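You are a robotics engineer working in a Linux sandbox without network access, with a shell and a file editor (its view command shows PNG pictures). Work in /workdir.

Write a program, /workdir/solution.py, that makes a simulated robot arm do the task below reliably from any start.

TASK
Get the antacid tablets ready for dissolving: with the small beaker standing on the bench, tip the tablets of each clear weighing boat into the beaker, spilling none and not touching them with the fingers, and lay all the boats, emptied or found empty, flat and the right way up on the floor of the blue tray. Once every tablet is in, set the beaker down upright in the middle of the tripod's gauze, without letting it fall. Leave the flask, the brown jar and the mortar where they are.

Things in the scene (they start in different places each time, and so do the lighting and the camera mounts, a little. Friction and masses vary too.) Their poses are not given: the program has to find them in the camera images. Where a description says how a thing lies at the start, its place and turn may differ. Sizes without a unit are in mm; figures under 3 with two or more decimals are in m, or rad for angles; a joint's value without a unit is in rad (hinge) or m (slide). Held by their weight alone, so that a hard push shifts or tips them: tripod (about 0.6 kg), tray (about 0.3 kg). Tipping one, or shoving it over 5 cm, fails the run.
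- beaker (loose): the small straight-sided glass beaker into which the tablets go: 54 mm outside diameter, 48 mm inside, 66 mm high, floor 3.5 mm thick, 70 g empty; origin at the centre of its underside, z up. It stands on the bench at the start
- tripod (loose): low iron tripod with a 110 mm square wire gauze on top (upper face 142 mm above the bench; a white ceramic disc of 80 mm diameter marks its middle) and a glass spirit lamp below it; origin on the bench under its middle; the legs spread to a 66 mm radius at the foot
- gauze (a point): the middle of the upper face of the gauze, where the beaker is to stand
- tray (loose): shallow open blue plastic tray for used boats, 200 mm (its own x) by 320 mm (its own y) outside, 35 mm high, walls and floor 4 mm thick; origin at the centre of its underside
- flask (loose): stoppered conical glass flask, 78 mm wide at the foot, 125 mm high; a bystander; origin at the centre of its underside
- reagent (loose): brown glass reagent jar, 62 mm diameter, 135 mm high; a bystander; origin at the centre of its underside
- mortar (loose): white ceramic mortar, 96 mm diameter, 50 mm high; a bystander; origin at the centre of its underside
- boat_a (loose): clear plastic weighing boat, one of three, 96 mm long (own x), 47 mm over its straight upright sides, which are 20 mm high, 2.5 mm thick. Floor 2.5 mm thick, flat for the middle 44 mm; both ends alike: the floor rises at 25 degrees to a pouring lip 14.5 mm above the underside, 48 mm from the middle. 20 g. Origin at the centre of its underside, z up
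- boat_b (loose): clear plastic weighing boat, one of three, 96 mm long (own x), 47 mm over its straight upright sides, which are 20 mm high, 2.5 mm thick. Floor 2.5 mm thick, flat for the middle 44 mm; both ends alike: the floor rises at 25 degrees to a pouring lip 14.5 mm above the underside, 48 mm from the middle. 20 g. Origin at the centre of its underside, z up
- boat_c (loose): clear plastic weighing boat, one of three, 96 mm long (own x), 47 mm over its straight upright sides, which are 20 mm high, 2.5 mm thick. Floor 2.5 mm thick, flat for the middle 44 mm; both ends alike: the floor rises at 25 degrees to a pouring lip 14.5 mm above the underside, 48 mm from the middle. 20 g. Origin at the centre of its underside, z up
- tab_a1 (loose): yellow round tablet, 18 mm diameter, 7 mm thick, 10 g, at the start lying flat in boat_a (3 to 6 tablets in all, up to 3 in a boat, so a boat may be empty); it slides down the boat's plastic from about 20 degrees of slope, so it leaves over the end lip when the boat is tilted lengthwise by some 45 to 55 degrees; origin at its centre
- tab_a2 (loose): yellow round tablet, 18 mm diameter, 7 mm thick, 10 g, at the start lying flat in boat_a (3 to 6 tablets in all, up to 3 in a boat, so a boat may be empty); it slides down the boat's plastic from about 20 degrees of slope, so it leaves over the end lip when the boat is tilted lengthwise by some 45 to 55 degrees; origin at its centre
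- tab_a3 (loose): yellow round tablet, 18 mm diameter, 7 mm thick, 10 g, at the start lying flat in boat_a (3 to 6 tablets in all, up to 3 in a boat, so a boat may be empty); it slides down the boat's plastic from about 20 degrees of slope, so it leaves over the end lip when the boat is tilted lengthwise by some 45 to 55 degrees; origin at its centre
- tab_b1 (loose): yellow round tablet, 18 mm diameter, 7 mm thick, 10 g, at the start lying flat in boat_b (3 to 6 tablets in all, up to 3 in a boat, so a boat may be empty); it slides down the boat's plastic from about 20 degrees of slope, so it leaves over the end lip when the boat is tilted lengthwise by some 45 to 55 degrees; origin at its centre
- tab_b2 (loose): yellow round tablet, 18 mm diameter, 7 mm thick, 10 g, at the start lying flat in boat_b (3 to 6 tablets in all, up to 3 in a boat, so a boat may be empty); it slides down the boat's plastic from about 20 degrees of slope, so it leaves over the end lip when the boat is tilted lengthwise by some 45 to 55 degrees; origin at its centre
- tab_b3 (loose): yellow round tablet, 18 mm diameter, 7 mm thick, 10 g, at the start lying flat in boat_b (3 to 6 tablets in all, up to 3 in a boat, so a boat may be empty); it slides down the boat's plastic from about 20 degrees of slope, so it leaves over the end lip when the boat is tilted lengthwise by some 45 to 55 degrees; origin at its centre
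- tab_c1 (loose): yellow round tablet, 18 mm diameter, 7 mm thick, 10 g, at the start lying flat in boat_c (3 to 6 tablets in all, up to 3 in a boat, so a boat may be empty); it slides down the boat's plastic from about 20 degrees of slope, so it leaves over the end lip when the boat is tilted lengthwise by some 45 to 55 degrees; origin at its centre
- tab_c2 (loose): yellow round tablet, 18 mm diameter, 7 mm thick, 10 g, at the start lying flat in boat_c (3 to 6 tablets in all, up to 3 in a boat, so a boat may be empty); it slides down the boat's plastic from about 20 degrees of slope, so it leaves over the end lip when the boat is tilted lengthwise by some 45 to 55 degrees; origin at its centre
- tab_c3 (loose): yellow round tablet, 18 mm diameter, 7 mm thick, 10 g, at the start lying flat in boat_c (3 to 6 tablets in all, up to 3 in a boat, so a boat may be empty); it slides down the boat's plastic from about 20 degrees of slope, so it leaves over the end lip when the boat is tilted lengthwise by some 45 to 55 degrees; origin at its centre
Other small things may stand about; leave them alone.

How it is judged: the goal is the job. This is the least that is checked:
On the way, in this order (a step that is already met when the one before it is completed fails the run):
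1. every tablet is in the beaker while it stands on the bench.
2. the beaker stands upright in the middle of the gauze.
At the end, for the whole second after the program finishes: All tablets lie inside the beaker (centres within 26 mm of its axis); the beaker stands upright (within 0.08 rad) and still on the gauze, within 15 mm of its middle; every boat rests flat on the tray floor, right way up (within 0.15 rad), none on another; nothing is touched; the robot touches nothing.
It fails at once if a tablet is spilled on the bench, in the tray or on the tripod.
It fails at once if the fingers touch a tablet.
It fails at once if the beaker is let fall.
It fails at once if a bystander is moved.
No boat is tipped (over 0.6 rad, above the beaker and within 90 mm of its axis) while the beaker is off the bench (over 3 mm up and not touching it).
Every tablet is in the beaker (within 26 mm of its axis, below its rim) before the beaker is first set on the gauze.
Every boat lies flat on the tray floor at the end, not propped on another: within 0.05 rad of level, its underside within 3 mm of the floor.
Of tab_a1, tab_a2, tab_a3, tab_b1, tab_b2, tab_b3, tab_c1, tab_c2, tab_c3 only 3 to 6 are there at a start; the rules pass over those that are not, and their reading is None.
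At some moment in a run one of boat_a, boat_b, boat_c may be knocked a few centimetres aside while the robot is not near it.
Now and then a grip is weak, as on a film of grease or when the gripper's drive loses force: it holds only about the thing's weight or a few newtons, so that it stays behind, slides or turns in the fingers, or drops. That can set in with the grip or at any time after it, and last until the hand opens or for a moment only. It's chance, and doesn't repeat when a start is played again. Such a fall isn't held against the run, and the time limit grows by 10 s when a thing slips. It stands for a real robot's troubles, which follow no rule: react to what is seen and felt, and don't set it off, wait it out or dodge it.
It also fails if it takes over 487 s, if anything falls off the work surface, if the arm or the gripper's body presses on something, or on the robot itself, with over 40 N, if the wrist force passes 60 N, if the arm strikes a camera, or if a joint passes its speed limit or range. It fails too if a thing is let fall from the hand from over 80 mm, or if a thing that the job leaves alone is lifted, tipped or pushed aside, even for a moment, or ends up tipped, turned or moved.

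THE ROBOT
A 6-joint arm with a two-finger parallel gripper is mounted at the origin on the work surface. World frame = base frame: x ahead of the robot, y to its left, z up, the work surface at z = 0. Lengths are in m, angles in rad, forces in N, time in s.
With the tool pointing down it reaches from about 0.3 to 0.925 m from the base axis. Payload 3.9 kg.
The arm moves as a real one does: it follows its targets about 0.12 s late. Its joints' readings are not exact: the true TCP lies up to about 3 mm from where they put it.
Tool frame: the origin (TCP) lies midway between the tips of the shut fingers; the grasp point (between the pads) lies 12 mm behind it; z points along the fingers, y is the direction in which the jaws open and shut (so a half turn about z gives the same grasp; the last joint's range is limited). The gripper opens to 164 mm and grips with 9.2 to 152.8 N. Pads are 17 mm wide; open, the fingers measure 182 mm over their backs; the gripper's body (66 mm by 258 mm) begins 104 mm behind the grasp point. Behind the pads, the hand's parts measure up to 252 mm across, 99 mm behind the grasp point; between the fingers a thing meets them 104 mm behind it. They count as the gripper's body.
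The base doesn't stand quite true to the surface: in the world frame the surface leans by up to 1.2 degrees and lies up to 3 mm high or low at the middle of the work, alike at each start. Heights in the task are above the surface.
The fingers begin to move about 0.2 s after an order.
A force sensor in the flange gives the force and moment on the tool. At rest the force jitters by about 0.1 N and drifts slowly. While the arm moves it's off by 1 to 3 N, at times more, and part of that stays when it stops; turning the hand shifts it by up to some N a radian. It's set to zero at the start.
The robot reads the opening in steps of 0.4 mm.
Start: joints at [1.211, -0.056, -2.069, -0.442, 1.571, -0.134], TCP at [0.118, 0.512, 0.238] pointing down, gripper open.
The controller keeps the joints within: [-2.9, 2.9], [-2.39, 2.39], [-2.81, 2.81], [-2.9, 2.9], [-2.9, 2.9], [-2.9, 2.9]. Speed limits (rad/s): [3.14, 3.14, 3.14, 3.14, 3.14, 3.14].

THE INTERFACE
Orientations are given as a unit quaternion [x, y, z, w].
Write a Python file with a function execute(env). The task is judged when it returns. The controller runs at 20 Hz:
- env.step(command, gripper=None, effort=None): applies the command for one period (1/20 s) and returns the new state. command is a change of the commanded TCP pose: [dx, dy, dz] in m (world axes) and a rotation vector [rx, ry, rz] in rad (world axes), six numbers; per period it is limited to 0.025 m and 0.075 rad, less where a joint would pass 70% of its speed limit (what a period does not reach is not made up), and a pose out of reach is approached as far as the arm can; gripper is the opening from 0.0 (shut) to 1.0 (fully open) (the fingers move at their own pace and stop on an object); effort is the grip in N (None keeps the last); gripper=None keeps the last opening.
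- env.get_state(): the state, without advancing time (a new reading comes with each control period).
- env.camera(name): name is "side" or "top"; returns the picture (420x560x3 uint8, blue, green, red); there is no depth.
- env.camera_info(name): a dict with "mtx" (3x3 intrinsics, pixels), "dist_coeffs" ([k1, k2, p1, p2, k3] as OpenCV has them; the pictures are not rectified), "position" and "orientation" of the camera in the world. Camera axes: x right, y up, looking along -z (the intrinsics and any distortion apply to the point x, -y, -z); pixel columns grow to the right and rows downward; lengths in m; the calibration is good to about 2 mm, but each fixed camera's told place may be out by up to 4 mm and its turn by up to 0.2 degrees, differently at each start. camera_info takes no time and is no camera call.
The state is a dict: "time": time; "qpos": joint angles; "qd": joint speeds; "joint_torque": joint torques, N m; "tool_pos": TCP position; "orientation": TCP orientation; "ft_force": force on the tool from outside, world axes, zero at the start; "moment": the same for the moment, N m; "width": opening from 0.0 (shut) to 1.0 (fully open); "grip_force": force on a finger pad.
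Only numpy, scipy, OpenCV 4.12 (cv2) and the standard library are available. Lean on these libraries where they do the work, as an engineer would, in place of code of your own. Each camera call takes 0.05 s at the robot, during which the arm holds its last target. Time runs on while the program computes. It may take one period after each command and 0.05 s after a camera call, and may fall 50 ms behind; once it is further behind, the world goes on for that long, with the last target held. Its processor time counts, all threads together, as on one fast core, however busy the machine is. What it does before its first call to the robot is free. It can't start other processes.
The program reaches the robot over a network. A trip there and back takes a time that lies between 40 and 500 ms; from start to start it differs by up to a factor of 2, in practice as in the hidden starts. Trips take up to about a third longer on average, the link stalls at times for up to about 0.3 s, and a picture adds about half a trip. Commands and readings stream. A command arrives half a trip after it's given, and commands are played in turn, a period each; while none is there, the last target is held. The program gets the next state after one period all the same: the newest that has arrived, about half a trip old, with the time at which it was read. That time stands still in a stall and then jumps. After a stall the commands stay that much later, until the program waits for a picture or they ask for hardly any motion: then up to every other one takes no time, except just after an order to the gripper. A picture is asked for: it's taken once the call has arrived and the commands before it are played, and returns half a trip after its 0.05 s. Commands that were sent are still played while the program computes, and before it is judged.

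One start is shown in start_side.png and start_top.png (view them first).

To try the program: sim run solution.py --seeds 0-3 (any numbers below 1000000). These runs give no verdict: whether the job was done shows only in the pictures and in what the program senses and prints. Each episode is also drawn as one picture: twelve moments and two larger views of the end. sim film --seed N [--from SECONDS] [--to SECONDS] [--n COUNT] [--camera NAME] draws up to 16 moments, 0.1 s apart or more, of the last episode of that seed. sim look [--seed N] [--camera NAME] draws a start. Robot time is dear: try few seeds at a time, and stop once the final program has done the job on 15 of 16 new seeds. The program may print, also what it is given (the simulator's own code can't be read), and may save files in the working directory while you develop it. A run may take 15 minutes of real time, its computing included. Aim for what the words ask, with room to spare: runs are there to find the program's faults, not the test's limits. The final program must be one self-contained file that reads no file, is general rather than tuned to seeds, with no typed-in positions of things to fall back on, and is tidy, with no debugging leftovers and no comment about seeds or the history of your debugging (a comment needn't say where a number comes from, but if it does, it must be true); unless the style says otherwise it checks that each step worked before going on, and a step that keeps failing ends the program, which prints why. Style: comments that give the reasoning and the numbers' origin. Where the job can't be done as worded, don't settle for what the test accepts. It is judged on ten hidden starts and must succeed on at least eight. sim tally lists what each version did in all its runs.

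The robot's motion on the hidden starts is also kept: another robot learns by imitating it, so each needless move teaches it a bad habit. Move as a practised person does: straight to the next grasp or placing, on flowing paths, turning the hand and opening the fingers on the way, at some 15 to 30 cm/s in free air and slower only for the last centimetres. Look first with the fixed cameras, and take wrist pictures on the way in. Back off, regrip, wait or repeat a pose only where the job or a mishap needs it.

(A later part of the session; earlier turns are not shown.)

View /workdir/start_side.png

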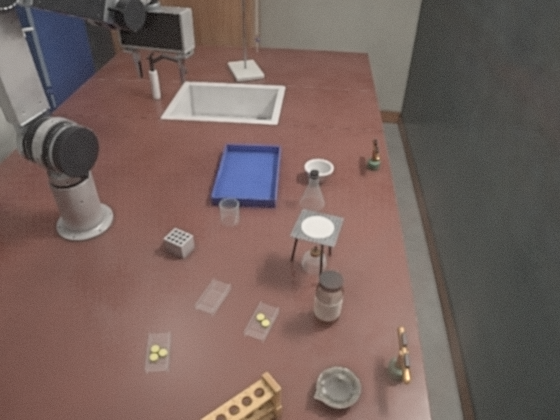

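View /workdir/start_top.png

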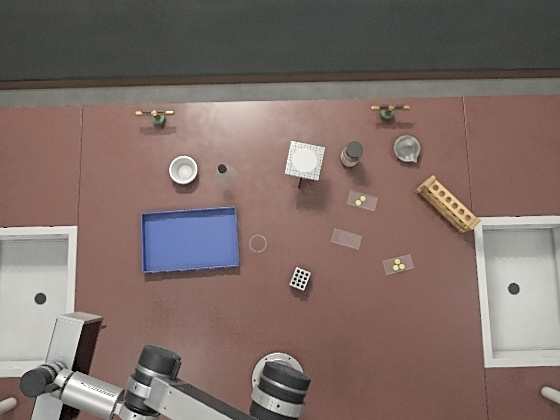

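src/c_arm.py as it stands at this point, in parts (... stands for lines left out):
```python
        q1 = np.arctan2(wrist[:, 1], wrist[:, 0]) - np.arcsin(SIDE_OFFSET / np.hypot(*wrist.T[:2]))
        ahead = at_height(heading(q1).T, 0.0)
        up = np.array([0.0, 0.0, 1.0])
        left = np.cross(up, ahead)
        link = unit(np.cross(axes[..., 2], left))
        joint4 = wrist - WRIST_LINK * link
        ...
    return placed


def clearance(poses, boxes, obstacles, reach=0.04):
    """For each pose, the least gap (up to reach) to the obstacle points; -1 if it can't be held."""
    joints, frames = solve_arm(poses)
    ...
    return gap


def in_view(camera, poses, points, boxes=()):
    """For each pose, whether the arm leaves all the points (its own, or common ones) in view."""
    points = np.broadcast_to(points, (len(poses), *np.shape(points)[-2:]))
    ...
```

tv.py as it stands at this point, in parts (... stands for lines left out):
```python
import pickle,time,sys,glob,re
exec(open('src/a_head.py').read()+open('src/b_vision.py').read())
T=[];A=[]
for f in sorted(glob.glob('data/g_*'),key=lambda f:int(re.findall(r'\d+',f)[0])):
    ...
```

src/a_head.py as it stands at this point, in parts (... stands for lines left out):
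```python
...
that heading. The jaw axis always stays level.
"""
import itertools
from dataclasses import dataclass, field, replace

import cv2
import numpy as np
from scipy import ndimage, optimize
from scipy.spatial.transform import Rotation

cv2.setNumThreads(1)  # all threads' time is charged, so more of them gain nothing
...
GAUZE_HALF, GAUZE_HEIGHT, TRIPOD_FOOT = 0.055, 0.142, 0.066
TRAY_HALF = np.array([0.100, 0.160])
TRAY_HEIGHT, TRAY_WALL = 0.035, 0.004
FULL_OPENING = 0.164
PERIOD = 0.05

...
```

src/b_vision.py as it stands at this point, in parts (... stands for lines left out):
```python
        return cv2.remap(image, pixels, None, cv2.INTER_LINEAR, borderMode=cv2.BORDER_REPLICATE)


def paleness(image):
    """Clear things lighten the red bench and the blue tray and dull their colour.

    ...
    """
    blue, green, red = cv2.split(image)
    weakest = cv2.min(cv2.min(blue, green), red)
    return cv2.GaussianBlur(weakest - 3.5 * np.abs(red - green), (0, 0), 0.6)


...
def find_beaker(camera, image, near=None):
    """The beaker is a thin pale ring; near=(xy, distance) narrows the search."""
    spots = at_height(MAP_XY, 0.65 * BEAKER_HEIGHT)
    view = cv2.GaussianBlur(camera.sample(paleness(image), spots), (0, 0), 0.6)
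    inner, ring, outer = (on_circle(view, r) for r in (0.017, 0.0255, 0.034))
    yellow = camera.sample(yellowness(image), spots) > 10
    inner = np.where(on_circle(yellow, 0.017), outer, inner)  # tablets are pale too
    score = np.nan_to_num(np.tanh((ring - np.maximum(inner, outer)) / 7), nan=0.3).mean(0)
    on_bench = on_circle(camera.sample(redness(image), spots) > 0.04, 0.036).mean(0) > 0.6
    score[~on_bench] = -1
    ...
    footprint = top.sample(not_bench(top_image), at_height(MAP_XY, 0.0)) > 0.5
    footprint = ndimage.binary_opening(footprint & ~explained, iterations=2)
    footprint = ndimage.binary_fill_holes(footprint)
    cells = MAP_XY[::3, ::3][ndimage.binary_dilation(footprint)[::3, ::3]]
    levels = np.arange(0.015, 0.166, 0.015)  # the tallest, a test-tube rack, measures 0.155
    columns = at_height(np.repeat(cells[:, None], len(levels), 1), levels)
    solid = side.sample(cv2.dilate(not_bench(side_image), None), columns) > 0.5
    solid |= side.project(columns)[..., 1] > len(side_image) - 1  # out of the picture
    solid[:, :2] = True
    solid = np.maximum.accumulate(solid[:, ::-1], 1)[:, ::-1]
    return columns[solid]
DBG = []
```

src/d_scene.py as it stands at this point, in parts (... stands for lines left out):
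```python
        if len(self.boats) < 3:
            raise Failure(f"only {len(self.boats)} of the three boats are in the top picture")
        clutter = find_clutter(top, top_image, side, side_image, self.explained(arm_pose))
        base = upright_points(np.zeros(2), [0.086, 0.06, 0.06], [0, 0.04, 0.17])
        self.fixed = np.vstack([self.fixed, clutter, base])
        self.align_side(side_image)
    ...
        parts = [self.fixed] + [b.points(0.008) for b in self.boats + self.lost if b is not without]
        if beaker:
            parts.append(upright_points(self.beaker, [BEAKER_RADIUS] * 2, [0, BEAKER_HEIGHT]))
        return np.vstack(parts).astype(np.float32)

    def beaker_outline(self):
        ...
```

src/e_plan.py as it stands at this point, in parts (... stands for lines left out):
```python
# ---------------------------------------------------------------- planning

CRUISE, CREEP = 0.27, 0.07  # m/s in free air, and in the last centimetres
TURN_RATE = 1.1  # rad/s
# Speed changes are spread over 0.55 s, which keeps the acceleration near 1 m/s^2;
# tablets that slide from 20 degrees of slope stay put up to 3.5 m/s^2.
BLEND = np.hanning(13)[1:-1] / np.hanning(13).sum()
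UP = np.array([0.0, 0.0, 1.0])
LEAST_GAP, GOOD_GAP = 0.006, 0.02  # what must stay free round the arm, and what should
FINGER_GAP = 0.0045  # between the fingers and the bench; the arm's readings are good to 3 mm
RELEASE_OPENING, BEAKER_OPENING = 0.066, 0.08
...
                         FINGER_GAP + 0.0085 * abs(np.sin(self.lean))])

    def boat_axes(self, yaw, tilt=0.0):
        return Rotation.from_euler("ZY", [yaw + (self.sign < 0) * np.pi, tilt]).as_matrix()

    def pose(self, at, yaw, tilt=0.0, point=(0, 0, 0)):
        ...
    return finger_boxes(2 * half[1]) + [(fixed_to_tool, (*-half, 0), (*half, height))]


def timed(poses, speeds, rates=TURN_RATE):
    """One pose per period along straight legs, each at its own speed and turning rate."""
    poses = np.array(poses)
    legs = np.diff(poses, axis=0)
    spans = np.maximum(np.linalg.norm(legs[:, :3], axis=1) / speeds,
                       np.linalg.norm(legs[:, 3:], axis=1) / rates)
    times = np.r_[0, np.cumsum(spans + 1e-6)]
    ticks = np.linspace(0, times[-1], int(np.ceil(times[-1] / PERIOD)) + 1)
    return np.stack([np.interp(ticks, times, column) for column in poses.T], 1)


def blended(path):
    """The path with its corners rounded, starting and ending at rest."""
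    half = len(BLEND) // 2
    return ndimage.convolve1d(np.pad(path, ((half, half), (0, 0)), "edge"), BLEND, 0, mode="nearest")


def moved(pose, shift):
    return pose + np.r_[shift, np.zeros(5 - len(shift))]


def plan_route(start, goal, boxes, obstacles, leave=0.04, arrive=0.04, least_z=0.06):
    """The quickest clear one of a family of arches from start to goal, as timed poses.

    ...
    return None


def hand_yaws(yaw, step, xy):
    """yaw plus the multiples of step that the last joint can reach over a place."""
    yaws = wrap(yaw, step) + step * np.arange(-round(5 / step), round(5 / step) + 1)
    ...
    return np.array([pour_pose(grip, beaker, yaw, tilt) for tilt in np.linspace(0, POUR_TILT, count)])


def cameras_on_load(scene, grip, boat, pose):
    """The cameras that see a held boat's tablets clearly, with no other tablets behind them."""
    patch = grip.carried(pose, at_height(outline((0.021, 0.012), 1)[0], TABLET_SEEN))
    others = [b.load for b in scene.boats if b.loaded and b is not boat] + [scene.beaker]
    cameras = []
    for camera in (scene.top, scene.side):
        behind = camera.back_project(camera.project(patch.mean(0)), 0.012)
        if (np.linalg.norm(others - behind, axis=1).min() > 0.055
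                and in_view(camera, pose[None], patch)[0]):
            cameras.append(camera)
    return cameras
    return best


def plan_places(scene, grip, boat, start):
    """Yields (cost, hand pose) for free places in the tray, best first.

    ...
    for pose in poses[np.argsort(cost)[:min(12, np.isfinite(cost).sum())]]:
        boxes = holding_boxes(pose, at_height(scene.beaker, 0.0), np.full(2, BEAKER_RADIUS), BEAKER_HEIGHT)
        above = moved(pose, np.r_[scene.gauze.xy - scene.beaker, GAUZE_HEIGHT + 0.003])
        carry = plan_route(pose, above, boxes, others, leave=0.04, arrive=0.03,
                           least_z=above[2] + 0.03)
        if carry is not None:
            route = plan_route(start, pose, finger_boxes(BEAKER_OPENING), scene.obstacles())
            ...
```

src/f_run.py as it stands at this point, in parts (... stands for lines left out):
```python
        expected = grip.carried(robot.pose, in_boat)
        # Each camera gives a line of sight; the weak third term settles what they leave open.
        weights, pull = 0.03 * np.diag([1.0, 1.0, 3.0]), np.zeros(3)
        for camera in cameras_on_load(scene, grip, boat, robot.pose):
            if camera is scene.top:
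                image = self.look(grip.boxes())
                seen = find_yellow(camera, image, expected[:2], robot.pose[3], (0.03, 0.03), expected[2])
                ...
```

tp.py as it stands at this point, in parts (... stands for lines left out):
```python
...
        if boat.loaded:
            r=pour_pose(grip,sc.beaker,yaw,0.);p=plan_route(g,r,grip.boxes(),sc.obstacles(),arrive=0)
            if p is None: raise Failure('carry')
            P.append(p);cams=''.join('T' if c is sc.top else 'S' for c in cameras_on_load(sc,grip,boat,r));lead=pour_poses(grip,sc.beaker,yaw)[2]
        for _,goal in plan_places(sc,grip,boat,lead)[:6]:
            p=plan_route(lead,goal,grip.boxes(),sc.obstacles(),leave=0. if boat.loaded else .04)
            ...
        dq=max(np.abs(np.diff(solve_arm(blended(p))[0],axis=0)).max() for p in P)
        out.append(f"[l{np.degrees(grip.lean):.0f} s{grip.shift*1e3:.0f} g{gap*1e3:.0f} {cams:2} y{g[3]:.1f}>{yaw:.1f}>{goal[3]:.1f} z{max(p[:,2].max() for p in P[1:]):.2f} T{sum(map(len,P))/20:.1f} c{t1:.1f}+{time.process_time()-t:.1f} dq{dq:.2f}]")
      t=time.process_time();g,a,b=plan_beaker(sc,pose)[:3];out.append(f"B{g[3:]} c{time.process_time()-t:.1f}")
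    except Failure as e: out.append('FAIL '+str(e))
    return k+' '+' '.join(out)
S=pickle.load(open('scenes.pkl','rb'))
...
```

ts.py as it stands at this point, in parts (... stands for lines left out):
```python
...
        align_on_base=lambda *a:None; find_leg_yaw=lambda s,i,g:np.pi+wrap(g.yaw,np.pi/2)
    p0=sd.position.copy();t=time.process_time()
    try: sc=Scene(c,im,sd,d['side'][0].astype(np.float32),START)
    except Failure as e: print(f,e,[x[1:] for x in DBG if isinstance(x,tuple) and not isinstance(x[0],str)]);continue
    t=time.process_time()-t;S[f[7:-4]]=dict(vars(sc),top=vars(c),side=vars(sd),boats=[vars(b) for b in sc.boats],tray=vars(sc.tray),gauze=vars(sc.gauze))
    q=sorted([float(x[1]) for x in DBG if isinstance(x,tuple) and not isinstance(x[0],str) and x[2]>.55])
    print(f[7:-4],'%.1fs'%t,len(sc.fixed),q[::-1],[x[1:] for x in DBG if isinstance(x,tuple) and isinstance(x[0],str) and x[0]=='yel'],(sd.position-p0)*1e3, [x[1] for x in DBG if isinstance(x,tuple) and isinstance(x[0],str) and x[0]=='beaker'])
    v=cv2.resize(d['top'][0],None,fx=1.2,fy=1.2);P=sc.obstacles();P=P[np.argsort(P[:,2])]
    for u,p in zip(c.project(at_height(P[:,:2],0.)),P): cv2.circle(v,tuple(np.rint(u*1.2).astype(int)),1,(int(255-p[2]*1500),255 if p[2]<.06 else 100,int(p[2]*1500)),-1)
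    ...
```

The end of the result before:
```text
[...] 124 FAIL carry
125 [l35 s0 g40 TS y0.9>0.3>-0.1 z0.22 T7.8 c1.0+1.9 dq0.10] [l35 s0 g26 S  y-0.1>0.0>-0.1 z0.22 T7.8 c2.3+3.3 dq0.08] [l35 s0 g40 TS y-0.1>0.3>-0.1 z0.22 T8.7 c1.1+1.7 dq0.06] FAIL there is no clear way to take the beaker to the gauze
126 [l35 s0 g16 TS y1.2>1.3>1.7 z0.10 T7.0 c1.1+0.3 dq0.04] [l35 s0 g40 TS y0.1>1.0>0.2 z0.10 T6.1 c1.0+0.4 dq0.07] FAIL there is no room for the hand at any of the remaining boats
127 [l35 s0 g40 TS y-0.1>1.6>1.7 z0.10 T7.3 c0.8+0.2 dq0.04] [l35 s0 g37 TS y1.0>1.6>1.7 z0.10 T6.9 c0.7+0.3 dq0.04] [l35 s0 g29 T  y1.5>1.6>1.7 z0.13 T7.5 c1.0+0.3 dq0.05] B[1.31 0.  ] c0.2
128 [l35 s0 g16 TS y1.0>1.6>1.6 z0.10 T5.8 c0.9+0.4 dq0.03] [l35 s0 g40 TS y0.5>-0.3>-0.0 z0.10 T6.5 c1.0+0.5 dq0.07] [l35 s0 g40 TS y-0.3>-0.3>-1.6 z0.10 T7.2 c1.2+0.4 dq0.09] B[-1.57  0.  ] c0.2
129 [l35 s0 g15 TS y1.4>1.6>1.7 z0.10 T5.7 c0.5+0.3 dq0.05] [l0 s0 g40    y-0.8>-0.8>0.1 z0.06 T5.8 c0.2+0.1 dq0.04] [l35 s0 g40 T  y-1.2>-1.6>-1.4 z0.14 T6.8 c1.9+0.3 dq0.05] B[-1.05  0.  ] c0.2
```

```bash
cd /workdir; python3 - <<'E'
s=open('src/c_arm.py').read()
a=s.index("def clearance");b=s.index("def in_view")
s=s[:a]+'''def clearance(poses, boxes, obstacles, reach=0.02):
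    """For each pose, the least gap (up to reach) to the obstacle points; -1 if it can't be held."""
    joints, frames = solve_arm(poses)
    usable = (np.abs(joints) < JOINT_RANGE).all(1) & (np.sin(joints[:, 4]) > 0.3)
    gap = np.where(usable, reach, -1.0)
    if not usable.any():
        return gap
    for index, (middle, axes, half) in enumerate(place_boxes(frames, ARM_BOXES + boxes)):
        extent = np.abs(axes) @ half
        low, high = middle - extent - reach, middle + extent + reach
        if index < len(ARM_BOXES):  # only the fingers and their load may come near the bench
            gap = np.fmin(gap, middle[:, 2] - extent[:, 2] - 0.01)
        rows = np.flatnonzero((gap > 0) & (low[:, 2] < TALLEST))
        for first in range(0, len(rows), 12):  # in small batches, so that few points are near
            batch = rows[first:first + 12]
            near = cv2.inRange(obstacles[None], low[batch].min(0), high[batch].max(0))[0]
            if near.any():
                local = (obstacles[near > 0] - middle[batch, None]) @ axes[batch]
                x, y, z = np.abs(local).transpose(2, 0, 1)
                if half[0] == half[1]:  # a square box stands for a round part
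                    x, y = np.sqrt(x * x + y * y), 0.0
                squared = sum(np.maximum(v - h, 0) ** 2 for v, h in zip((x, y, z), half))
                gap[batch] = np.minimum(gap[batch], np.sqrt(squared.min(1)))
    return gap


'''+s[b:]
s=s.replace("left = np.cross(up, ahead)","left = at_height(heading(q1 + np.pi / 2).T, 0.0)")
open('src/c_arm.py','w').write(s)
s=open('src/a_head.py').read()
s=s.replace("from scipy.spatial","from scipy.sparse import csgraph\nfrom scipy.spatial").replace("dataclass, field, replace","dataclass, replace")
s=s.replace("FULL_OPENING =","TALLEST = 0.165  # the tallest thing on the bench, a test-tube rack, measures 0.155 in the pictures\nFULL_OPENING =")
open('src/a_head.py','w').write(s)
s=open('src/b_vision.py').read()
s=s.replace("np.arange(0.015, 0.166, 0.015)  # the tallest, a test-tube rack, measures 0.155","np.linspace(0.015, TALLEST, 11)")
s=s.replace("    return columns[solid]","""    rim = ~ndimage.binary_erosion(chosen)[chosen]
    surface = rim[:, None] | ~np.roll(solid, -1, 1) | (levels == TALLEST)
    return columns[solid & surface]""")
s=s.replace("    cells = MAP_XY[::3, ::3][ndimage.binary_dilation(footprint)[::3, ::3]]\n","    chosen = ndimage.binary_dilation(footprint)[::3, ::3]\n    cells = MAP_XY[::3, ::3][chosen]\n")
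s=s.replace("def paleness(image):","def paleness(image, dulling=3.5):").replace("weakest - 3.5 *","weakest - dulling *")
s=s.replace("view = cv2.GaussianBlur(camera.sample(paleness(image), spots), (0, 0), 0.6)","pale = paleness(image, 1.0)  # colour is too blurred in the pictures to show a thin ring well\n    view = cv2.GaussianBlur(camera.sample(pale, spots), (0, 0), 0.6)")
s=s.replace('''    yellow = camera.sample(yellowness(image), spots) > 10
    inner = np.where(on_circle(yellow, 0.017), outer, inner)  # tablets are pale too
''','''    if near:  # by now it may hold tablets, which are pale too
        inner = np.where(on_circle(camera.sample(yellowness(image), spots) > 10, 0.017), outer, inner)
''')
open('src/b_vision.py','w').write(s)
s=open('src/d_scene.py').read()
s=s.replace("[0, 0.04, 0.17])","[0, 0.04, TALLEST])").replace("return np.vstack(parts).astype(np.float32)","return np.vstack(parts)")
open('src/d_scene.py','w').write(s)

s=open('src/e_plan.py').read()
a=s.index("def timed");b=s.index("def blended")
s=s[:a]+'''def timed(poses, speeds, rates=TURN_RATE):
    """One pose per period along straight legs, each at its own speed and turning rate."""
    def resampled(poses, spans):
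        times = np.r_[0, np.cumsum(spans + 1e-6)]
        ticks = np.linspace(0, times[-1], int(np.ceil(times[-1] / PERIOD - 0.01)) + 1)
        return np.stack([np.interp(ticks, times, column) for column in poses.T], 1)

    poses = np.array(poses)
    legs = np.diff(poses, axis=0)
    path = resampled(poses, np.maximum(np.linalg.norm(legs[:, :3], axis=1) / speeds,
                                       np.linalg.norm(legs[:, 3:], axis=1) / rates))
    joint_steps = np.abs(wrap(np.diff(solve_arm(path)[0], axis=0))).max(1)
    return resampled(path, np.fmax(joint_steps / JOINT_RATE, PERIOD))


'''+s[b:]
s=s.replace("TURN_RATE = 1.1  # rad/s","TURN_RATE = 1.1  # rad/s\nJOINT_RATE = 1.6  # rad/s; above 2.2 the controller drops part of a command")
s=s.replace("GOOD_GAP = 0.006, 0.02","GOOD_GAP = 0.006, 0.018")
a=s.index("def plan_route");b=s.index("def hand_yaws")
s=s[:a]+'''def straight_exits(pose, length):
    """Poses straight above one, and straight back along its fingers; itself if length is 0."""
    if not length:
        return pose[None]
    back = -tool_axes(pose[None])[0, :, 2]
    return np.array([moved(pose, s * direction) for direction in [UP] + [back] * int(back[2] < 0.99)
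                     for s in (0.55 * length, length, length + 0.04, length + 0.1)])


def via_poses(start, goal):
    """Likely places to pass through: near either end, and on arches between them."""
    near = [moved(end, [*(reach * direction), rise]) for end in (start, goal)
            for direction in circle(8) for reach, rise in ((0.06, 0.04), (0.13, 0.05), (0.06, 0.12))]
    arches = []
    for share, rise, bow in itertools.product((0.25, 0.5, 0.75), (0.03, 0.08, 0.15),
                                              (0, -0.07, 0.07)):
        pose = start + share * (goal - start)
        pose[2] = max(start[2], goal[2]) * 0.5 + pose[2] * 0.5 + rise
        radius = np.hypot(*pose[:2])  # the arm can't come close to its base
        pose[:2] *= (max(radius, 0.46) + bow) / radius
        arches += [pose, pose * [1, 1, 1, 1, 0]]
    return np.array(near + arches)


def plan_route(start, goal, boxes, obstacles, leave=0.05, arrive=0.05):
    """The quickest clear way from start to goal as timed poses, or None.

    It leaves and arrives in a straight line some centimetres long. The search is
    a lazy roadmap: only legs that lie on the best way so far are checked.
    """
    outs, ins = straight_exits(start, leave), straight_exits(goal, arrive)
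    nodes = np.vstack([start, goal, outs, ins, via_poses(start, goal)])
    end_gaps = clearance(nodes[:2], boxes, obstacles) - 0.002

    def has_room(poses, wanted, slack=0.0):
        """Near a tight end the room there is enough; further off, more is asked."""
        from_ends = np.linalg.norm(poses[:, None, :3] - nodes[:2, :3], axis=2)
        needed = np.minimum((end_gaps + 0.15 * np.maximum(from_ends - 0.05, 0)).min(1), wanted)
        return clearance(poses, boxes, obstacles) > np.maximum(needed - slack, 0.002)

    apart = nodes[:, None] - nodes
    travel, turning = np.linalg.norm(apart[..., :3], axis=2), np.linalg.norm(apart[..., 3:], axis=2)
    seconds = np.hypot(travel / CRUISE, turning / TURN_RATE) + 0.1  # each corner costs a little
    seconds[:2], seconds[:, :2] = np.inf, np.inf
    for end, first, ways in ((0, 2, outs), (1, 2 + len(outs), ins)):
        rows = first + np.arange(len(ways))
        short_cut = 0.4 * (travel[end, rows] < (leave, arrive)[end] - 1e-6)  # only if need be
        seconds[end, rows] = seconds[rows, end] = travel[end, rows] / CRUISE + 0.1 + short_cut

    for wanted in (GOOD_GAP, LEAST_GAP + 0.002):
        cost = np.where(has_room(nodes, wanted)[:, None], seconds, np.inf)
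        cost, checked = np.maximum(cost, cost.T), set()
        for _ in range(80):
            before = csgraph.dijkstra(cost, indices=1, return_predecessors=True)[1]
            if before[0] < 0:
                break
            way = [0]
            while way[-1] != 1:
                way.append(before[way[-1]])
            for i, j in zip(way, way[1:]):
                if (i, j) not in checked:
                    count = int((travel[i, j] + 0.2 * turning[i, j]) / 0.015) + 2
                    if not has_room(np.linspace(nodes[i], nodes[j], count), wanted).all():
                        cost[i, j] = cost[j, i] = np.inf
                        break
                    checked.add((i, j))
            else:
                path = timed_route(nodes[way], leave, arrive)
                rounded = blended(path)
                fits = has_room(rounded, wanted, 0.4 * wanted)
                if fits.all():
                    return path
                # Rounding cut a corner too fine, so that corner is given up.
                misses = np.linalg.norm(nodes[way[1:-1], :3] - rounded[~fits][0, :3], axis=1)
                corner = way[1 + misses.argmin()]
                cost[corner], cost[:, corner] = np.inf, np.inf
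    return None


def timed_route(poses, leave, arrive):
    """At cruising speed, but gently for the first and last 15 mm where it touches something."""
    poses, speeds = list(poses), [CRUISE] * (len(poses) - 1)
    if leave:
        poses.insert(1, moved(poses[0], 0.012 * unit((poses[1] - poses[0])[:3])))
        speeds[:1] = [1.3 * CREEP, 0.2]
    if arrive:
        poses.insert(-1, moved(poses[-1], 0.015 * unit((poses[-2] - poses[-1])[:3])))
        speeds[-1:] = [0.18, CREEP]
    return timed(poses, np.array(speeds))


'''+s[b:]
s=s.replace("others, leave=0.04, arrive=0.03,\n                           least_z=above[2] + 0.03)","others)")
# vectorised boat axes without Rotation objects
s=s.replace('''        return Rotation.from_euler("ZY", [yaw + (self.sign < 0) * np.pi, tilt]).as_matrix()''','''        (cy, sy), (ct, st) = self.sign * heading(yaw), heading(tilt)
        return np.array([[cy * ct, -sy, cy * st], [sy * ct, cy, sy * st], [-st, 0, ct]])''')
a=s.index("def cameras_on_load");b=s.index("def plan_places")
s=s[:a]+'''def load_in_view(scene, camera, grip, boat, poses):
    """For each pose, whether a camera sees the held tablets, with no other tablets behind them."""
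    patch = at_height(outline((0.021, 0.012), 1)[0], TABLET_SEEN)
    patches = np.array([grip.carried(pose, patch) for pose in poses])
    behind = camera.back_project(camera.project(patches.mean(1)), 0.012)
    others = np.array([b.load for b in scene.boats if b.loaded and b is not boat] + [scene.beaker])
    alone = np.linalg.norm(behind[:, None] - others, axis=2).min(1) > 0.055
    return alone & in_view(camera, poses, patches)


def plan_pour(scene, grip, boat, yaw_now):
    """(cost, hand yaw) of the best side to pour from."""
    yaws = hand_yaws(0.0, np.radians(15), scene.beaker)
    ready = np.array([pour_pose(grip, scene.beaker, yaw, 0.0) for yaw in yaws])
    top, side = (load_in_view(scene, c, grip, boat, ready) for c in (scene.top, scene.side))
    obstacles, boxes = scene.obstacles(without=boat, beaker=False), grip.boxes()
    cost = np.abs(yaws - yaw_now) + 1.2 * ~top + 0.9 * ~side + 4 * ~(top | side)
    cost += tightness(clearance(ready, boxes, obstacles) - 0.004)
    best = np.inf, None
    for index in np.argsort(cost):
        if cost[index] < best[0]:
            gap = clearance(pour_poses(grip, scene.beaker, yaws[index], 6), boxes, obstacles).min()
            best = min(best, (cost[index] + tightness(gap - 0.004), yaws[index]), key=lambda o: o[0])
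    return best


'''+s[b:]
open('src/e_plan.py','w').write(s)
s=open('src/f_run.py').read()
s=s.replace("        for camera in cameras_on_load(scene, grip, boat, robot.pose):\n","        for camera in (scene.top, scene.side):\n            if not load_in_view(scene, camera, grip, boat, robot.pose[None])[0]:\n                continue\n").replace("else 0.04","else 0.05")
open('src/f_run.py','w').write(s)
s=open('tp.py').read()
s=s.replace("for c in cameras_on_load(sc,grip,boat,r))","for c in (sc.top,sc.side) if load_in_view(sc,c,grip,boat,r[None])[0])").replace("else .04","else .05")
s=s.replace("out.append('FAIL '+str(e))","out.append('FAIL '+str(e)[:20]+str([(b.xy,len(plan_grips(sc,b,pose))) for b in sc.boats if not b.done]))")
open('tp.py','w').write(s)
s=open('ts.py').read()
s=s.replace("print(f[7:-4],'%.1fs'%t,len(sc.fixed),q[::-1]","print(f[7:-4],'%.1fs'%t,len(sc.fixed),[round(float(b.quality),2) for b in sc.boats],np.round(q[::-1][3:5],2)").replace("[x[1:] for x in DBG if isinstance(x,tuple) and isinstance(x[0],str) and x[0]=='yel'],(sd.position-p0)*1e3, ","").replace("print(f,e,[x[1:]","print(f,e,[x")
open('ts.py','w').write(s)
E
python3 ts.py; OMP_NUM_THREADS=1 OPENBLAS_NUM_THREADS=1 python3 tp.py
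```

```text
00 1.5s 5394 [1.0, 1.0, 1.0] [0.66] [[0.98, 0.61, 0.58]]
01 1.2s 6183 [1.0, 1.0, 1.0] [0.83 0.4 ] [[1.0, 0.56, 0.3]]
data/g_02.pkl only 2 of the three boats are in the top picture [(array([ 0.297, -0.351,  1.334]), np.float32(1.0), np.float64(0.93)), (array([ 0.481, -0.344,  0.089]), np.float32(1.0), np.float64(0.93)), (array([ 0.782,  0.292, -0.02 ]), np.float32(0.67), np.float64(0.27)), (array([ 0.815, -0.326,  2.313]), np.float32(0.55), np.float64(0.6)), (array([ 0.744, -0.462,  1.071]), np.float32(0.32), np.float64(0.53)), (array([ 0.762, -0.468,  1.847]), np.float32(0.73), np.float64(0.27)), (array([0.753, 0.205, 3.122]), np.float32(0.61), np.float64(0.93)), (array([ 0.619, -0.564,  0.758]), np.float32(0.77), np.float64(0.0)), (array([ 0.538, -0.642,  0.772]), np.float32(0.41), np.float64(0.0))]
03 1.3s 6068 [1.0, 1.0, 1.0] [0.67 0.48] [[0.98, 0.5, 0.3]]
04 1.3s 5705 [1.0, 1.0, 1.0] [0.77 0.45] [[1.0, 0.59, 0.46]]
05 1.3s 5834 [1.0, 1.0, 1.0] [0.8  0.71] [[0.94, 0.57, 0.37]]
06 1.3s 5795 [1.0, 1.0, 1.0] [0.88 0.23] [[1.0, 0.51, 0.49]]
07 1.2s 5933 [1.0, 1.0, 1.0] [0.49] [[0.98, 0.37, 0.37]]
08 1.3s 6109 [1.0, 1.0, 1.0] [0.8  0.48] [[0.99, 0.39, 0.3]]
09 1.2s 5939 [1.0, 1.0, 1.0] [0.5  0.36] [[0.97, 0.55, 0.53]]
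10 1.3s 6269 [1.0, 1.0, 1.0] [0.88 0.45] [[1.0, 0.58, 0.52]]
11 1.3s 5400 [1.0, 1.0, 1.0] [0.13] [[0.99, 0.54, 0.51]]
12 1.0s 6310 [1.0, 1.0, 1.0] [0.71 0.66] [[0.75, 0.57, 0.31]]
13 1.3s 6273 [1.0, 1.0, 1.0] [0.6  0.56] [[0.9, 0.56, 0.51]]
14 1.3s 6206 [1.0, 1.0, 1.0] [0.86 0.85] [[0.93, 0.54, 0.3]]
15 1.4s 5868 [1.0, 1.0, 0.94] [0.72 0.49] [[0.97, 0.55, 0.32]]
100 1.6s 5254 [1.0, 1.0, 1.0] [0.75 0.37] [[0.98, 0.53, 0.33]]
101 1.6s 4836 [1.0, 1.0, 1.0] [0.82 0.69] [[0.99, 0.51, 0.37]]
102 1.6s 5215 [1.0, 1.0, 0.97] [0.67 0.62] [[0.93, 0.3, 0.3]]
103 1.3s 5684 [1.0, 1.0, 1.0] [0.86] [[0.96, 0.56, 0.52]]
104 1.3s 5209 [1.0, 1.0, 0.99] [0.9 0.6] [[0.95, 0.49, 0.3]]
105 1.3s 5205 [1.0, 1.0, 1.0] [0.83 0.44] [[0.89, 0.35, 0.33]]
106 1.3s 5512 [1.0, 1.0, 1.0] [0.72 0.59] [[0.94, 0.5, 0.3]]
107 1.3s 5469 [1.0, 1.0, 1.0] [0.77] [[1.0, 0.53, 0.53]]
108 1.4s 5175 [1.0, 1.0, 1.0] [0.11] [[0.92, 0.32, 0.31]]
109 1.3s 4868 [1.0, 1.0, 1.0] [0.79 0.37] [[0.91, 0.46, 0.3]]
110 1.3s 4568 [1.0, 0.98, 0.94] [0.76 0.58] [[0.98, 0.57, 0.3]]
111 1.3s 5376 [1.0, 1.0, 1.0] [0.83 0.55] [[0.99, 0.48, 0.46]]
112 1.3s 4378 [1.0, 1.0, 1.0] [0.52 0.49] [[0.96, 0.46, 0.3]]
113 1.3s 5433 [1.0, 1.0, 1.0] [0.67 0.47] [[1.0, 0.49, 0.37]]
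114 1.2s 5540 [1.0, 1.0, 1.0] [0.65 0.55] [[0.94, 0.5, 0.3]]
115 1.3s 5704 [1.0, 1.0, 1.0] [0.86] [[0.92, 0.43, 0.42]]
116 1.5s 5130 [1.0, 1.0, 1.0] [0.8 0.5] [[0.99, 0.54, 0.3]]
117 1.6s 5290 [1.0, 1.0, 1.0] [0.67 0.49] [[0.96, 0.44, 0.35]]
118 1.5s 4898 [1.0, 1.0, 1.0] [0.82] [[0.85, 0.48, 0.3]]
119 1.3s 5064 [1.0, 1.0, 1.0] [0.82] [[0.99, 0.57, 0.45]]
120 1.3s 5776 [1.0, 1.0, 1.0] [0.75] [[0.99, 0.51, 0.5]]
121 1.3s 5199 [1.0, 1.0, 1.0] [0.44 0.37] [[0.99, 0.4, 0.35]]
122 1.3s 6015 [1.0, 1.0, 1.0] [0.53 0.24] [[0.95, 0.56, 0.36]]
123 1.3s 5441 [1.0, 1.0, 1.0] [0.9 0.4] [[0.85, 0.36, 0.33]]
124 1.3s 5034 [1.0, 0.99, 0.94] [0.84 0.61] [[0.95, 0.41, 0.3]]
125 1.3s 5006 [1.0, 1.0, 1.0] [0.8  0.34] [[0.99, 0.56, 0.3]]
126 1.6s 5659 [1.0, 1.0, 1.0] [0.31] [[0.98, 0.3, 0.3]]
127 1.5s 5241 [1.0, 1.0, 1.0] [0.56 0.54] [[0.94, 0.43, 0.38]]
128 1.4s 5645 [1.0, 1.0, 1.0] [0.76 0.62] [[1.0, 0.53, 0.3]]
129 1.5s 5128 [1.0, 1.0, 1.0] [0.82 0.38] [[1.0, 0.53, 0.41]]
00 [l35 s0 g20 TS y1.4>1.6>1.4 z0.10 T6.8 c0.2+0.1 dq0.04] [l0 s0 g20    y-0.2>-0.2>-0.1 z0.16 T6.7 c0.4+0.3 dq0.04] [l35 s0 g20 TS y1.0>1.6>1.4 z0.10 T7.5 c0.2+0.1 dq0.06] B[1.05 0.  ] c0.1
01 [l12 s0 g20 S  y-0.9>-0.5>0.1 z0.10 T5.8 c0.4+0.2 dq0.06] [l35 s0 g20 T  y-1.3>-1.3>-1.4 z0.12 T6.3 c0.4+0.2 dq0.06] [l35 s0 g20 TS y-2.3>-2.9>-1.4 z0.10 T7.2 c0.3+0.1 dq0.08] B[-1.83  0.  ] c2.8
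03 [l35 s0 g20 T  y1.8>1.8>1.6 z0.10 T6.0 c0.3+0.1 dq0.06] [l24 s0 g20 TS y1.0>1.0>0.0 z0.10 T6.0 c0.4+0.1 dq0.06] [l35 s0 g20 TS y0.2>1.6>1.6 z0.12 T6.5 c0.5+0.1 dq0.05] B[1.57 0.  ] c0.1
04 [l35 s0 g20 TS y0.2>-1.0>-1.7 z0.14 T7.4 c0.6+0.2 dq0.08] [l24 s0 g20 TS y-1.1>-1.6>-1.7 z0.10 T6.8 c0.4+0.1 dq0.06] [l35 s0 g20 TS y-2.1>-1.6>-1.7 z0.11 T7.6 c0.5+0.1 dq0.04] B[-1.05  0.  ] c0.1
05 FAIL carry[(array([ 0.46, -0.43]), 104), (array([ 0.41, -0.27]), 78)]
06 [l24 s0 g15 TS y0.3>1.0>1.5 z0.10 T7.0 c0.3+0.2 dq0.03] [l35 s0 g20 TS y0.4>1.3>1.5 z0.10 T6.5 c0.5+0.1 dq0.03] [l12 s0 g6 S  y-0.2>-0.3>-0.0 z0.10 T7.3 c0.3+0.1 dq0.03] B[0. 0.] c0.1
07 [l24 s0 g20 T  y2.1>2.1>1.5 z0.10 T6.8 c0.3+0.1 dq0.07] FAIL there is no room for[(array([ 0.64, -0.3 ]), 50), (array([ 0.38, -0.37]), 54)]
08 [l35 s0 g20 T  y-0.4>-1.3>-1.5 z0.10 T6.8 c0.3+0.1 dq0.05] [l24 s0 g20 TS y-2.0>-1.8>-1.5 z0.14 T6.3 c0.4+0.2 dq0.03] [l35 s0 g20 TS y-2.3>-1.6>-1.5 z0.10 T7.5 c0.5+0.1 dq0.06] B[-1.31  0.  ] c0.1
09 [l35 s0 g20 TS y1.9>1.8>1.7 z0.10 T7.8 c0.4+0.1 dq0.08] [l35 s0 g20 TS y0.6>1.6>1.7 z0.12 T7.2 c5.7+0.2 dq0.04] FAIL there is no room for[(array([ 0.64, -0.29]), 48)]
10 [l24 s0 g20 TS y1.7>1.6>1.5 z0.10 T6.9 c0.2+0.1 dq0.05] [l35 s0 g20 TS y0.1>-0.8>-0.1 z0.10 T6.5 c0.3+0.1 dq0.07] [l35 s0 g20 TS y1.2>1.6>1.5 z0.11 T6.7 c0.3+0.1 dq0.08] B[0.79 0.  ] c0.1
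11 [l35 s0 g20 T  y1.1>1.0>1.4 z0.11 T6.8 c0.2+0.2 dq0.05] [l35 s0 g20 T  y-0.7>-0.8>-0.1 z0.17 T7.6 c1.0+0.7 dq0.06] [l35 s0 g20 T  y0.9>0.8>-0.1 z0.12 T7.3 c0.4+0.2 dq0.08] B[0.79 0.  ] c0.1
12 [l12 s0 g17 S  y0.8>-0.8>-0.1 z0.10 T6.7 c0.5+0.1 dq0.08] [l43 s0 g20 TS y-0.2>1.6>1.5 z0.23 T6.3 c1.5+0.7 dq0.08] [l35 s12 g20 TS y-0.9>-0.8>-0.1 z0.12 T8.3 c0.7+0.6 dq0.08] B[-0.52  0.26] c0.3
13 [l24 s0 g20 TS y0.3>1.6>1.5 z0.10 T6.9 c0.3+0.2 dq0.04] [l35 s0 g20 TS y-0.2>-0.5>-0.1 z0.12 T7.0 c0.5+0.6 dq0.08] [l35 s0 g20 TS y-1.4>-1.3>-1.6 z0.10 T7.8 c1.3+0.2 dq0.07] B[-1.31  0.  ] c0.1
14 [l35 s0 g12 TS y0.1>1.3>1.7 z0.10 T7.5 c0.2+0.1 dq0.04] [l35 s0 g20 TS y2.1>1.8>1.7 z0.11 T6.8 c0.8+0.2 dq0.08] [l0 s0 g20    y-1.1>-1.1>-1.5 z0.16 T7.4 c0.3+0.2 dq0.04] B[-2.09  0.  ] c0.1
15 [l24 s0 g20 TS y-0.3>-1.0>-1.7 z0.10 T7.0 c0.3+0.1 dq0.08] FAIL there is no room for[(array([ 0.39, -0.33]), 99), (array([ 0.51, -0.3 ]), 96)]
100 [l24 s0 g20    y2.5>2.5>3.0 z0.09 T6.1 c0.3+0.3 dq0.08] [l35 s0 g20 TS y0.2>-0.5>-0.1 z0.12 T6.7 c0.5+1.0 dq0.07] [l24 s0 g20 TS y-0.4>-1.3>-1.7 z0.10 T8.1 c2.5+0.2 dq0.05] B[-1.57  0.  ] c0.1
101 [l35 s0 g20 T  y0.7>1.0>1.6 z0.10 T7.0 c0.3+0.1 dq0.08] [l35 s0 g20 TS y1.1>1.6>1.6 z0.11 T6.4 c0.3+0.1 dq0.04] [l35 s0 g20 TS y0.7>1.6>1.6 z0.11 T7.2 c0.5+0.1 dq0.04] B[1.83 0.  ] c0.1
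102 [l35 s0 g20 TS y-0.6>1.0>1.5 z0.11 T8.0 c0.3+0.1 dq0.04] [l35 s0 g20 TS y-0.1>1.0>1.5 z0.15 T7.5 c5.1+0.5 dq0.04] FAIL there is no room for[(array([ 0.52, -0.33]), 102)]
103 [l24 s0 g20 TS y0.7>1.3>1.7 z0.10 T6.5 c0.2+0.1 dq0.03] [l0 s0 g20    y0.5>0.5>0.1 z0.06 T6.6 c0.3+0.1 dq0.04] FAIL there is no room for[(array([ 0.63, -0.25]), 0)]
104 [l35 s0 g20 TS y-0.2>1.6>1.5 z0.11 T7.7 c0.2+0.1 dq0.04] [l35 s0 g20 T  y-0.4>-1.3>-1.7 z0.11 T7.3 c0.4+0.1 dq0.08] [l35 s0 g20 TS y0.2>-0.5>-0.1 z0.11 T7.8 c0.2+0.2 dq0.08] B[0. 0.] c0.1
105 [l35 s0 g20 T  y1.4>1.3>1.6 z0.10 T6.6 c0.2+0.1 dq0.05] [l35 s0 g20 TS y0.1>1.3>1.6 z0.10 T6.0 c0.7+0.1 dq0.05] [l0 s0 g20    y-0.5>-0.5>-0.0 z0.12 T7.7 c0.5+0.5 dq0.04] B[0. 0.] c0.1
106 [l24 s0 g20 TS y-0.1>1.3>1.6 z0.10 T6.2 c0.2+0.1 dq0.04] [l35 s0 g20 T  y1.1>1.0>0.0 z0.11 T6.0 c0.3+0.1 dq0.08] [l35 s0 g20 T  y-1.2>-1.6>1.6 z0.15 T8.8 c0.7+0.3 dq0.05] B[0. 0.] c0.3
107 FAIL tray[(array([ 0.45, -0.38]), 88), (array([ 0.64, -0.28]), 2)]
108 [l35 s0 g20 T  y-0.9>-2.1>-1.6 z0.10 T7.8 c0.3+0.1 dq0.06] [l35 s0 g20 T  y0.5>1.0>-0.1 z0.11 T6.8 c1.8+0.2 dq0.08] [l0 s0 g20    y0.2>0.2>-1.6 z0.09 T7.7 c1.2+2.8 dq0.07] B[-1.05  0.  ] c0.1
109 [l35 s0 g20 TS y-0.5>-0.5>-0.1 z0.11 T7.0 c0.4+0.1 dq0.08] [l35 s0 g15 TS y1.2>1.3>1.5 z0.11 T5.0 c0.2+0.1 dq0.08] [l35 s0 g20 TS y-1.0>-1.0>-0.1 z0.10 T7.3 c0.2+0.1 dq0.07] B[0. 0.] c0.1
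110 [l35 s0 g20 T  y2.1>1.3>1.6 z0.10 T7.5 c0.6+0.1 dq0.07] [l35 s0 g20 T  y1.8>1.3>1.6 z0.12 T6.8 c7.5+0.1 dq0.07] [l35 s0 g20 T  y-1.6>-1.8>-1.6 z0.11 T7.6 c3.0+0.2 dq0.05] B[-1.31  0.  ] c0.1
111 [l35 s0 g20 T  y1.5>1.3>1.6 z0.10 T6.5 c0.2+0.1 dq0.06] FAIL carry[(array([ 0.53, -0.29]), 78)]
112 [l0 s0 g20    y0.6>0.6>-0.1 z0.16 T6.7 c0.1+0.2 dq0.05] [l35 s0 g15 TS y-1.2>-1.3>-1.7 z0.10 T6.8 c0.4+0.1 dq0.05] FAIL there is no room for[(array([ 0.32, -0.35]), 77)]
113 [l35 s0 g20 T  y2.0>2.1>1.6 z0.10 T6.2 c0.2+0.1 dq0.07] [l43 s0 g20 T  y1.8>1.8>1.6 z0.11 T6.8 c0.6+0.1 dq0.08] [l12 s0 g20    y1.9>1.9>1.6 z0.16 T7.2 c0.3+0.4 dq0.08] B[2.09 0.  ] c0.1
114 [l35 s0 g20 TS y1.1>1.3>1.6 z0.10 T6.5 c0.2+0.1 dq0.03] [l35 s0 g20 TS y-0.6>-1.6>-1.5 z0.11 T6.2 c0.4+0.1 dq0.08] [l35 s0 g20 TS y-0.8>-1.6>-1.5 z0.10 T6.5 c0.3+0.1 dq0.08] B[-1.57  0.  ] c0.1
115 [l35 s0 g20 T  y0.9>0.8>0.1 z0.11 T6.8 c0.2+0.2 dq0.07] [l35 s0 g20 T  y-1.3>-1.3>-1.4 z0.11 T5.2 c0.2+0.1 dq0.08] [l35 s0 g20 T  y-0.4>-1.0>-1.4 z0.11 T6.2 c0.3+0.1 dq0.06] B[-1.31  0.  ] c0.1
116 [l50 s0 g20 T  y-0.5>-0.5>0.2 z0.13 T7.0 c0.3+0.2 dq0.05] [l35 s0 g20 TS y0.2>1.0>1.7 z0.10 T5.7 c1.0+0.1 dq0.03] [l35 s0 g20 TS y-1.0>-1.6>-1.4 z0.10 T7.3 c0.6+0.1 dq0.08] B[-1.31  0.  ] c0.1
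117 FAIL carry[(array([ 0.37, -0.25]), 66), (array([ 0.54, -0.37]), 86)]
118 [l35 s0 g20 TS y0.4>1.3>1.5 z0.11 T7.1 c0.2+0.2 dq0.03] [l35 s0 g20 TS y1.1>1.3>1.5 z0.14 T6.8 c1.0+0.4 dq0.04] FAIL there is no room for[(array([ 0.65, -0.36]), 36)]
119 [l12 s0 g20 S  y0.9>1.0>1.5 z0.10 T6.5 c0.2+0.1 dq0.04] [l35 s0 g20 TS y-0.1>-1.0>-0.1 z0.10 T6.5 c0.3+0.1 dq0.08] [l35 s0 g20 T  y-1.0>-1.0>-0.1 z0.11 T6.7 c0.5+0.1 dq0.07] B[0. 0.] c0.1
120 [l35 s0 g20 T  y-0.6>-0.8>-1.5 z0.10 T7.0 c0.2+0.1 dq0.06] [l0 s0 g20    y0.7>0.7>0.1 z0.10 T5.6 c0.3+0.2 dq0.07] [l35 s0 g20 TS y0.3>1.3>1.6 z0.11 T6.3 c0.3+0.1 dq0.04] B[1.05 0.  ] c0.1
121 [l35 s0 g14 TS y1.4>1.6>1.6 z0.11 T7.2 c0.4+0.1 dq0.08] [l35 s0 g20 T  y-1.0>-1.0>0.0 z0.11 T6.7 c0.3+0.1 dq0.04] [l35 s0 g16 TS y1.6>1.6>1.6 z0.11 T6.8 c0.2+0.2 dq0.08] B[1.31 0.  ] c0.2
122 [l12 s0 g20    y0.2>0.2>-0.1 z0.09 T6.7 c0.2+0.4 dq0.04] [l35 s0 g20 TS y-0.0>-1.3>-1.6 z0.10 T6.1 c0.3+0.1 dq0.08] [l35 s0 g20 TS y-3.2>-1.6>-1.6 z0.12 T7.2 c1.1+0.1 dq0.04] B[-1.57  0.  ] c0.1
123 [l43 s0 g13 T  y1.7>1.6>1.5 z0.12 T6.7 c0.5+0.2 dq0.07] [l0 s0 g20    y-0.7>-0.7>-0.1 z0.09 T5.2 c0.3+0.1 dq0.05] [l43 s0 g20 T  y-0.9>-1.6>-1.7 z0.11 T6.5 c0.5+0.1 dq0.08] B[-1.83 -0.26] c0.6
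124 [l35 s0 g20 TS y1.2>1.6>1.7 z0.11 T7.7 c0.2+0.1 dq0.04] [l35 s0 g20 T  y1.5>1.6>1.7 z0.10 T7.2 c0.3+0.1 dq0.05] [l35 s0 g20 T  y-0.8>-0.8>1.7 z0.16 T8.3 c1.4+0.2 dq0.05] B[1.57 0.  ] c0.2
125 [l35 s0 g20 TS y0.9>0.3>-0.1 z0.12 T7.3 c0.2+0.8 dq0.08] [l35 s0 g20 S  y-0.1>0.0>-0.1 z0.12 T7.0 c2.1+0.6 dq0.08] [l35 s0 g20 TS y-0.1>0.3>-0.1 z0.12 T8.0 c1.0+0.7 dq0.08] B[1.05 0.  ] c1.9
126 [l35 s0 g16 TS y1.2>1.3>1.7 z0.10 T6.8 c0.2+0.1 dq0.04] [l35 s0 g20 TS y0.1>1.0>0.2 z0.10 T6.2 c0.3+0.1 dq0.07] [l50 s-24 g6 TS y-1.1>-2.1>0.2 z0.11 T6.8 c0.3+0.2 dq0.08] B[0.26 0.  ] c0.1
127 [l35 s0 g20 TS y-0.1>1.6>1.7 z0.11 T7.5 c0.2+0.1 dq0.04] [l35 s0 g20 TS y1.0>1.6>1.7 z0.11 T6.9 c0.5+0.2 dq0.04] [l50 s0 g20 T  y1.5>1.6>1.7 z0.11 T7.5 c3.0+0.1 dq0.06] B[1.31 0.  ] c0.1
128 [l35 s0 g16 TS y1.0>1.6>1.6 z0.11 T5.9 c0.2+0.1 dq0.03] [l35 s0 g20 TS y0.5>-0.3>-0.0 z0.11 T6.7 c0.2+0.1 dq0.07] [l35 s0 g20 TS y-0.3>-0.3>-1.6 z0.10 T7.5 c0.4+0.1 dq0.08] B[-1.57  0.  ] c0.2
129 [l35 s0 g15 TS y1.4>1.6>1.7 z0.10 T5.8 c0.3+0.1 dq0.05] [l0 s0 g20    y-0.8>-0.8>0.1 z0.09 T6.0 c0.1+0.1 dq0.04] [l35 s0 g20 TS y-1.2>-1.0>-1.4 z0.11 T7.0 c0.5+0.2 dq0.08] B[-1.05  0.  ] c0.1
```

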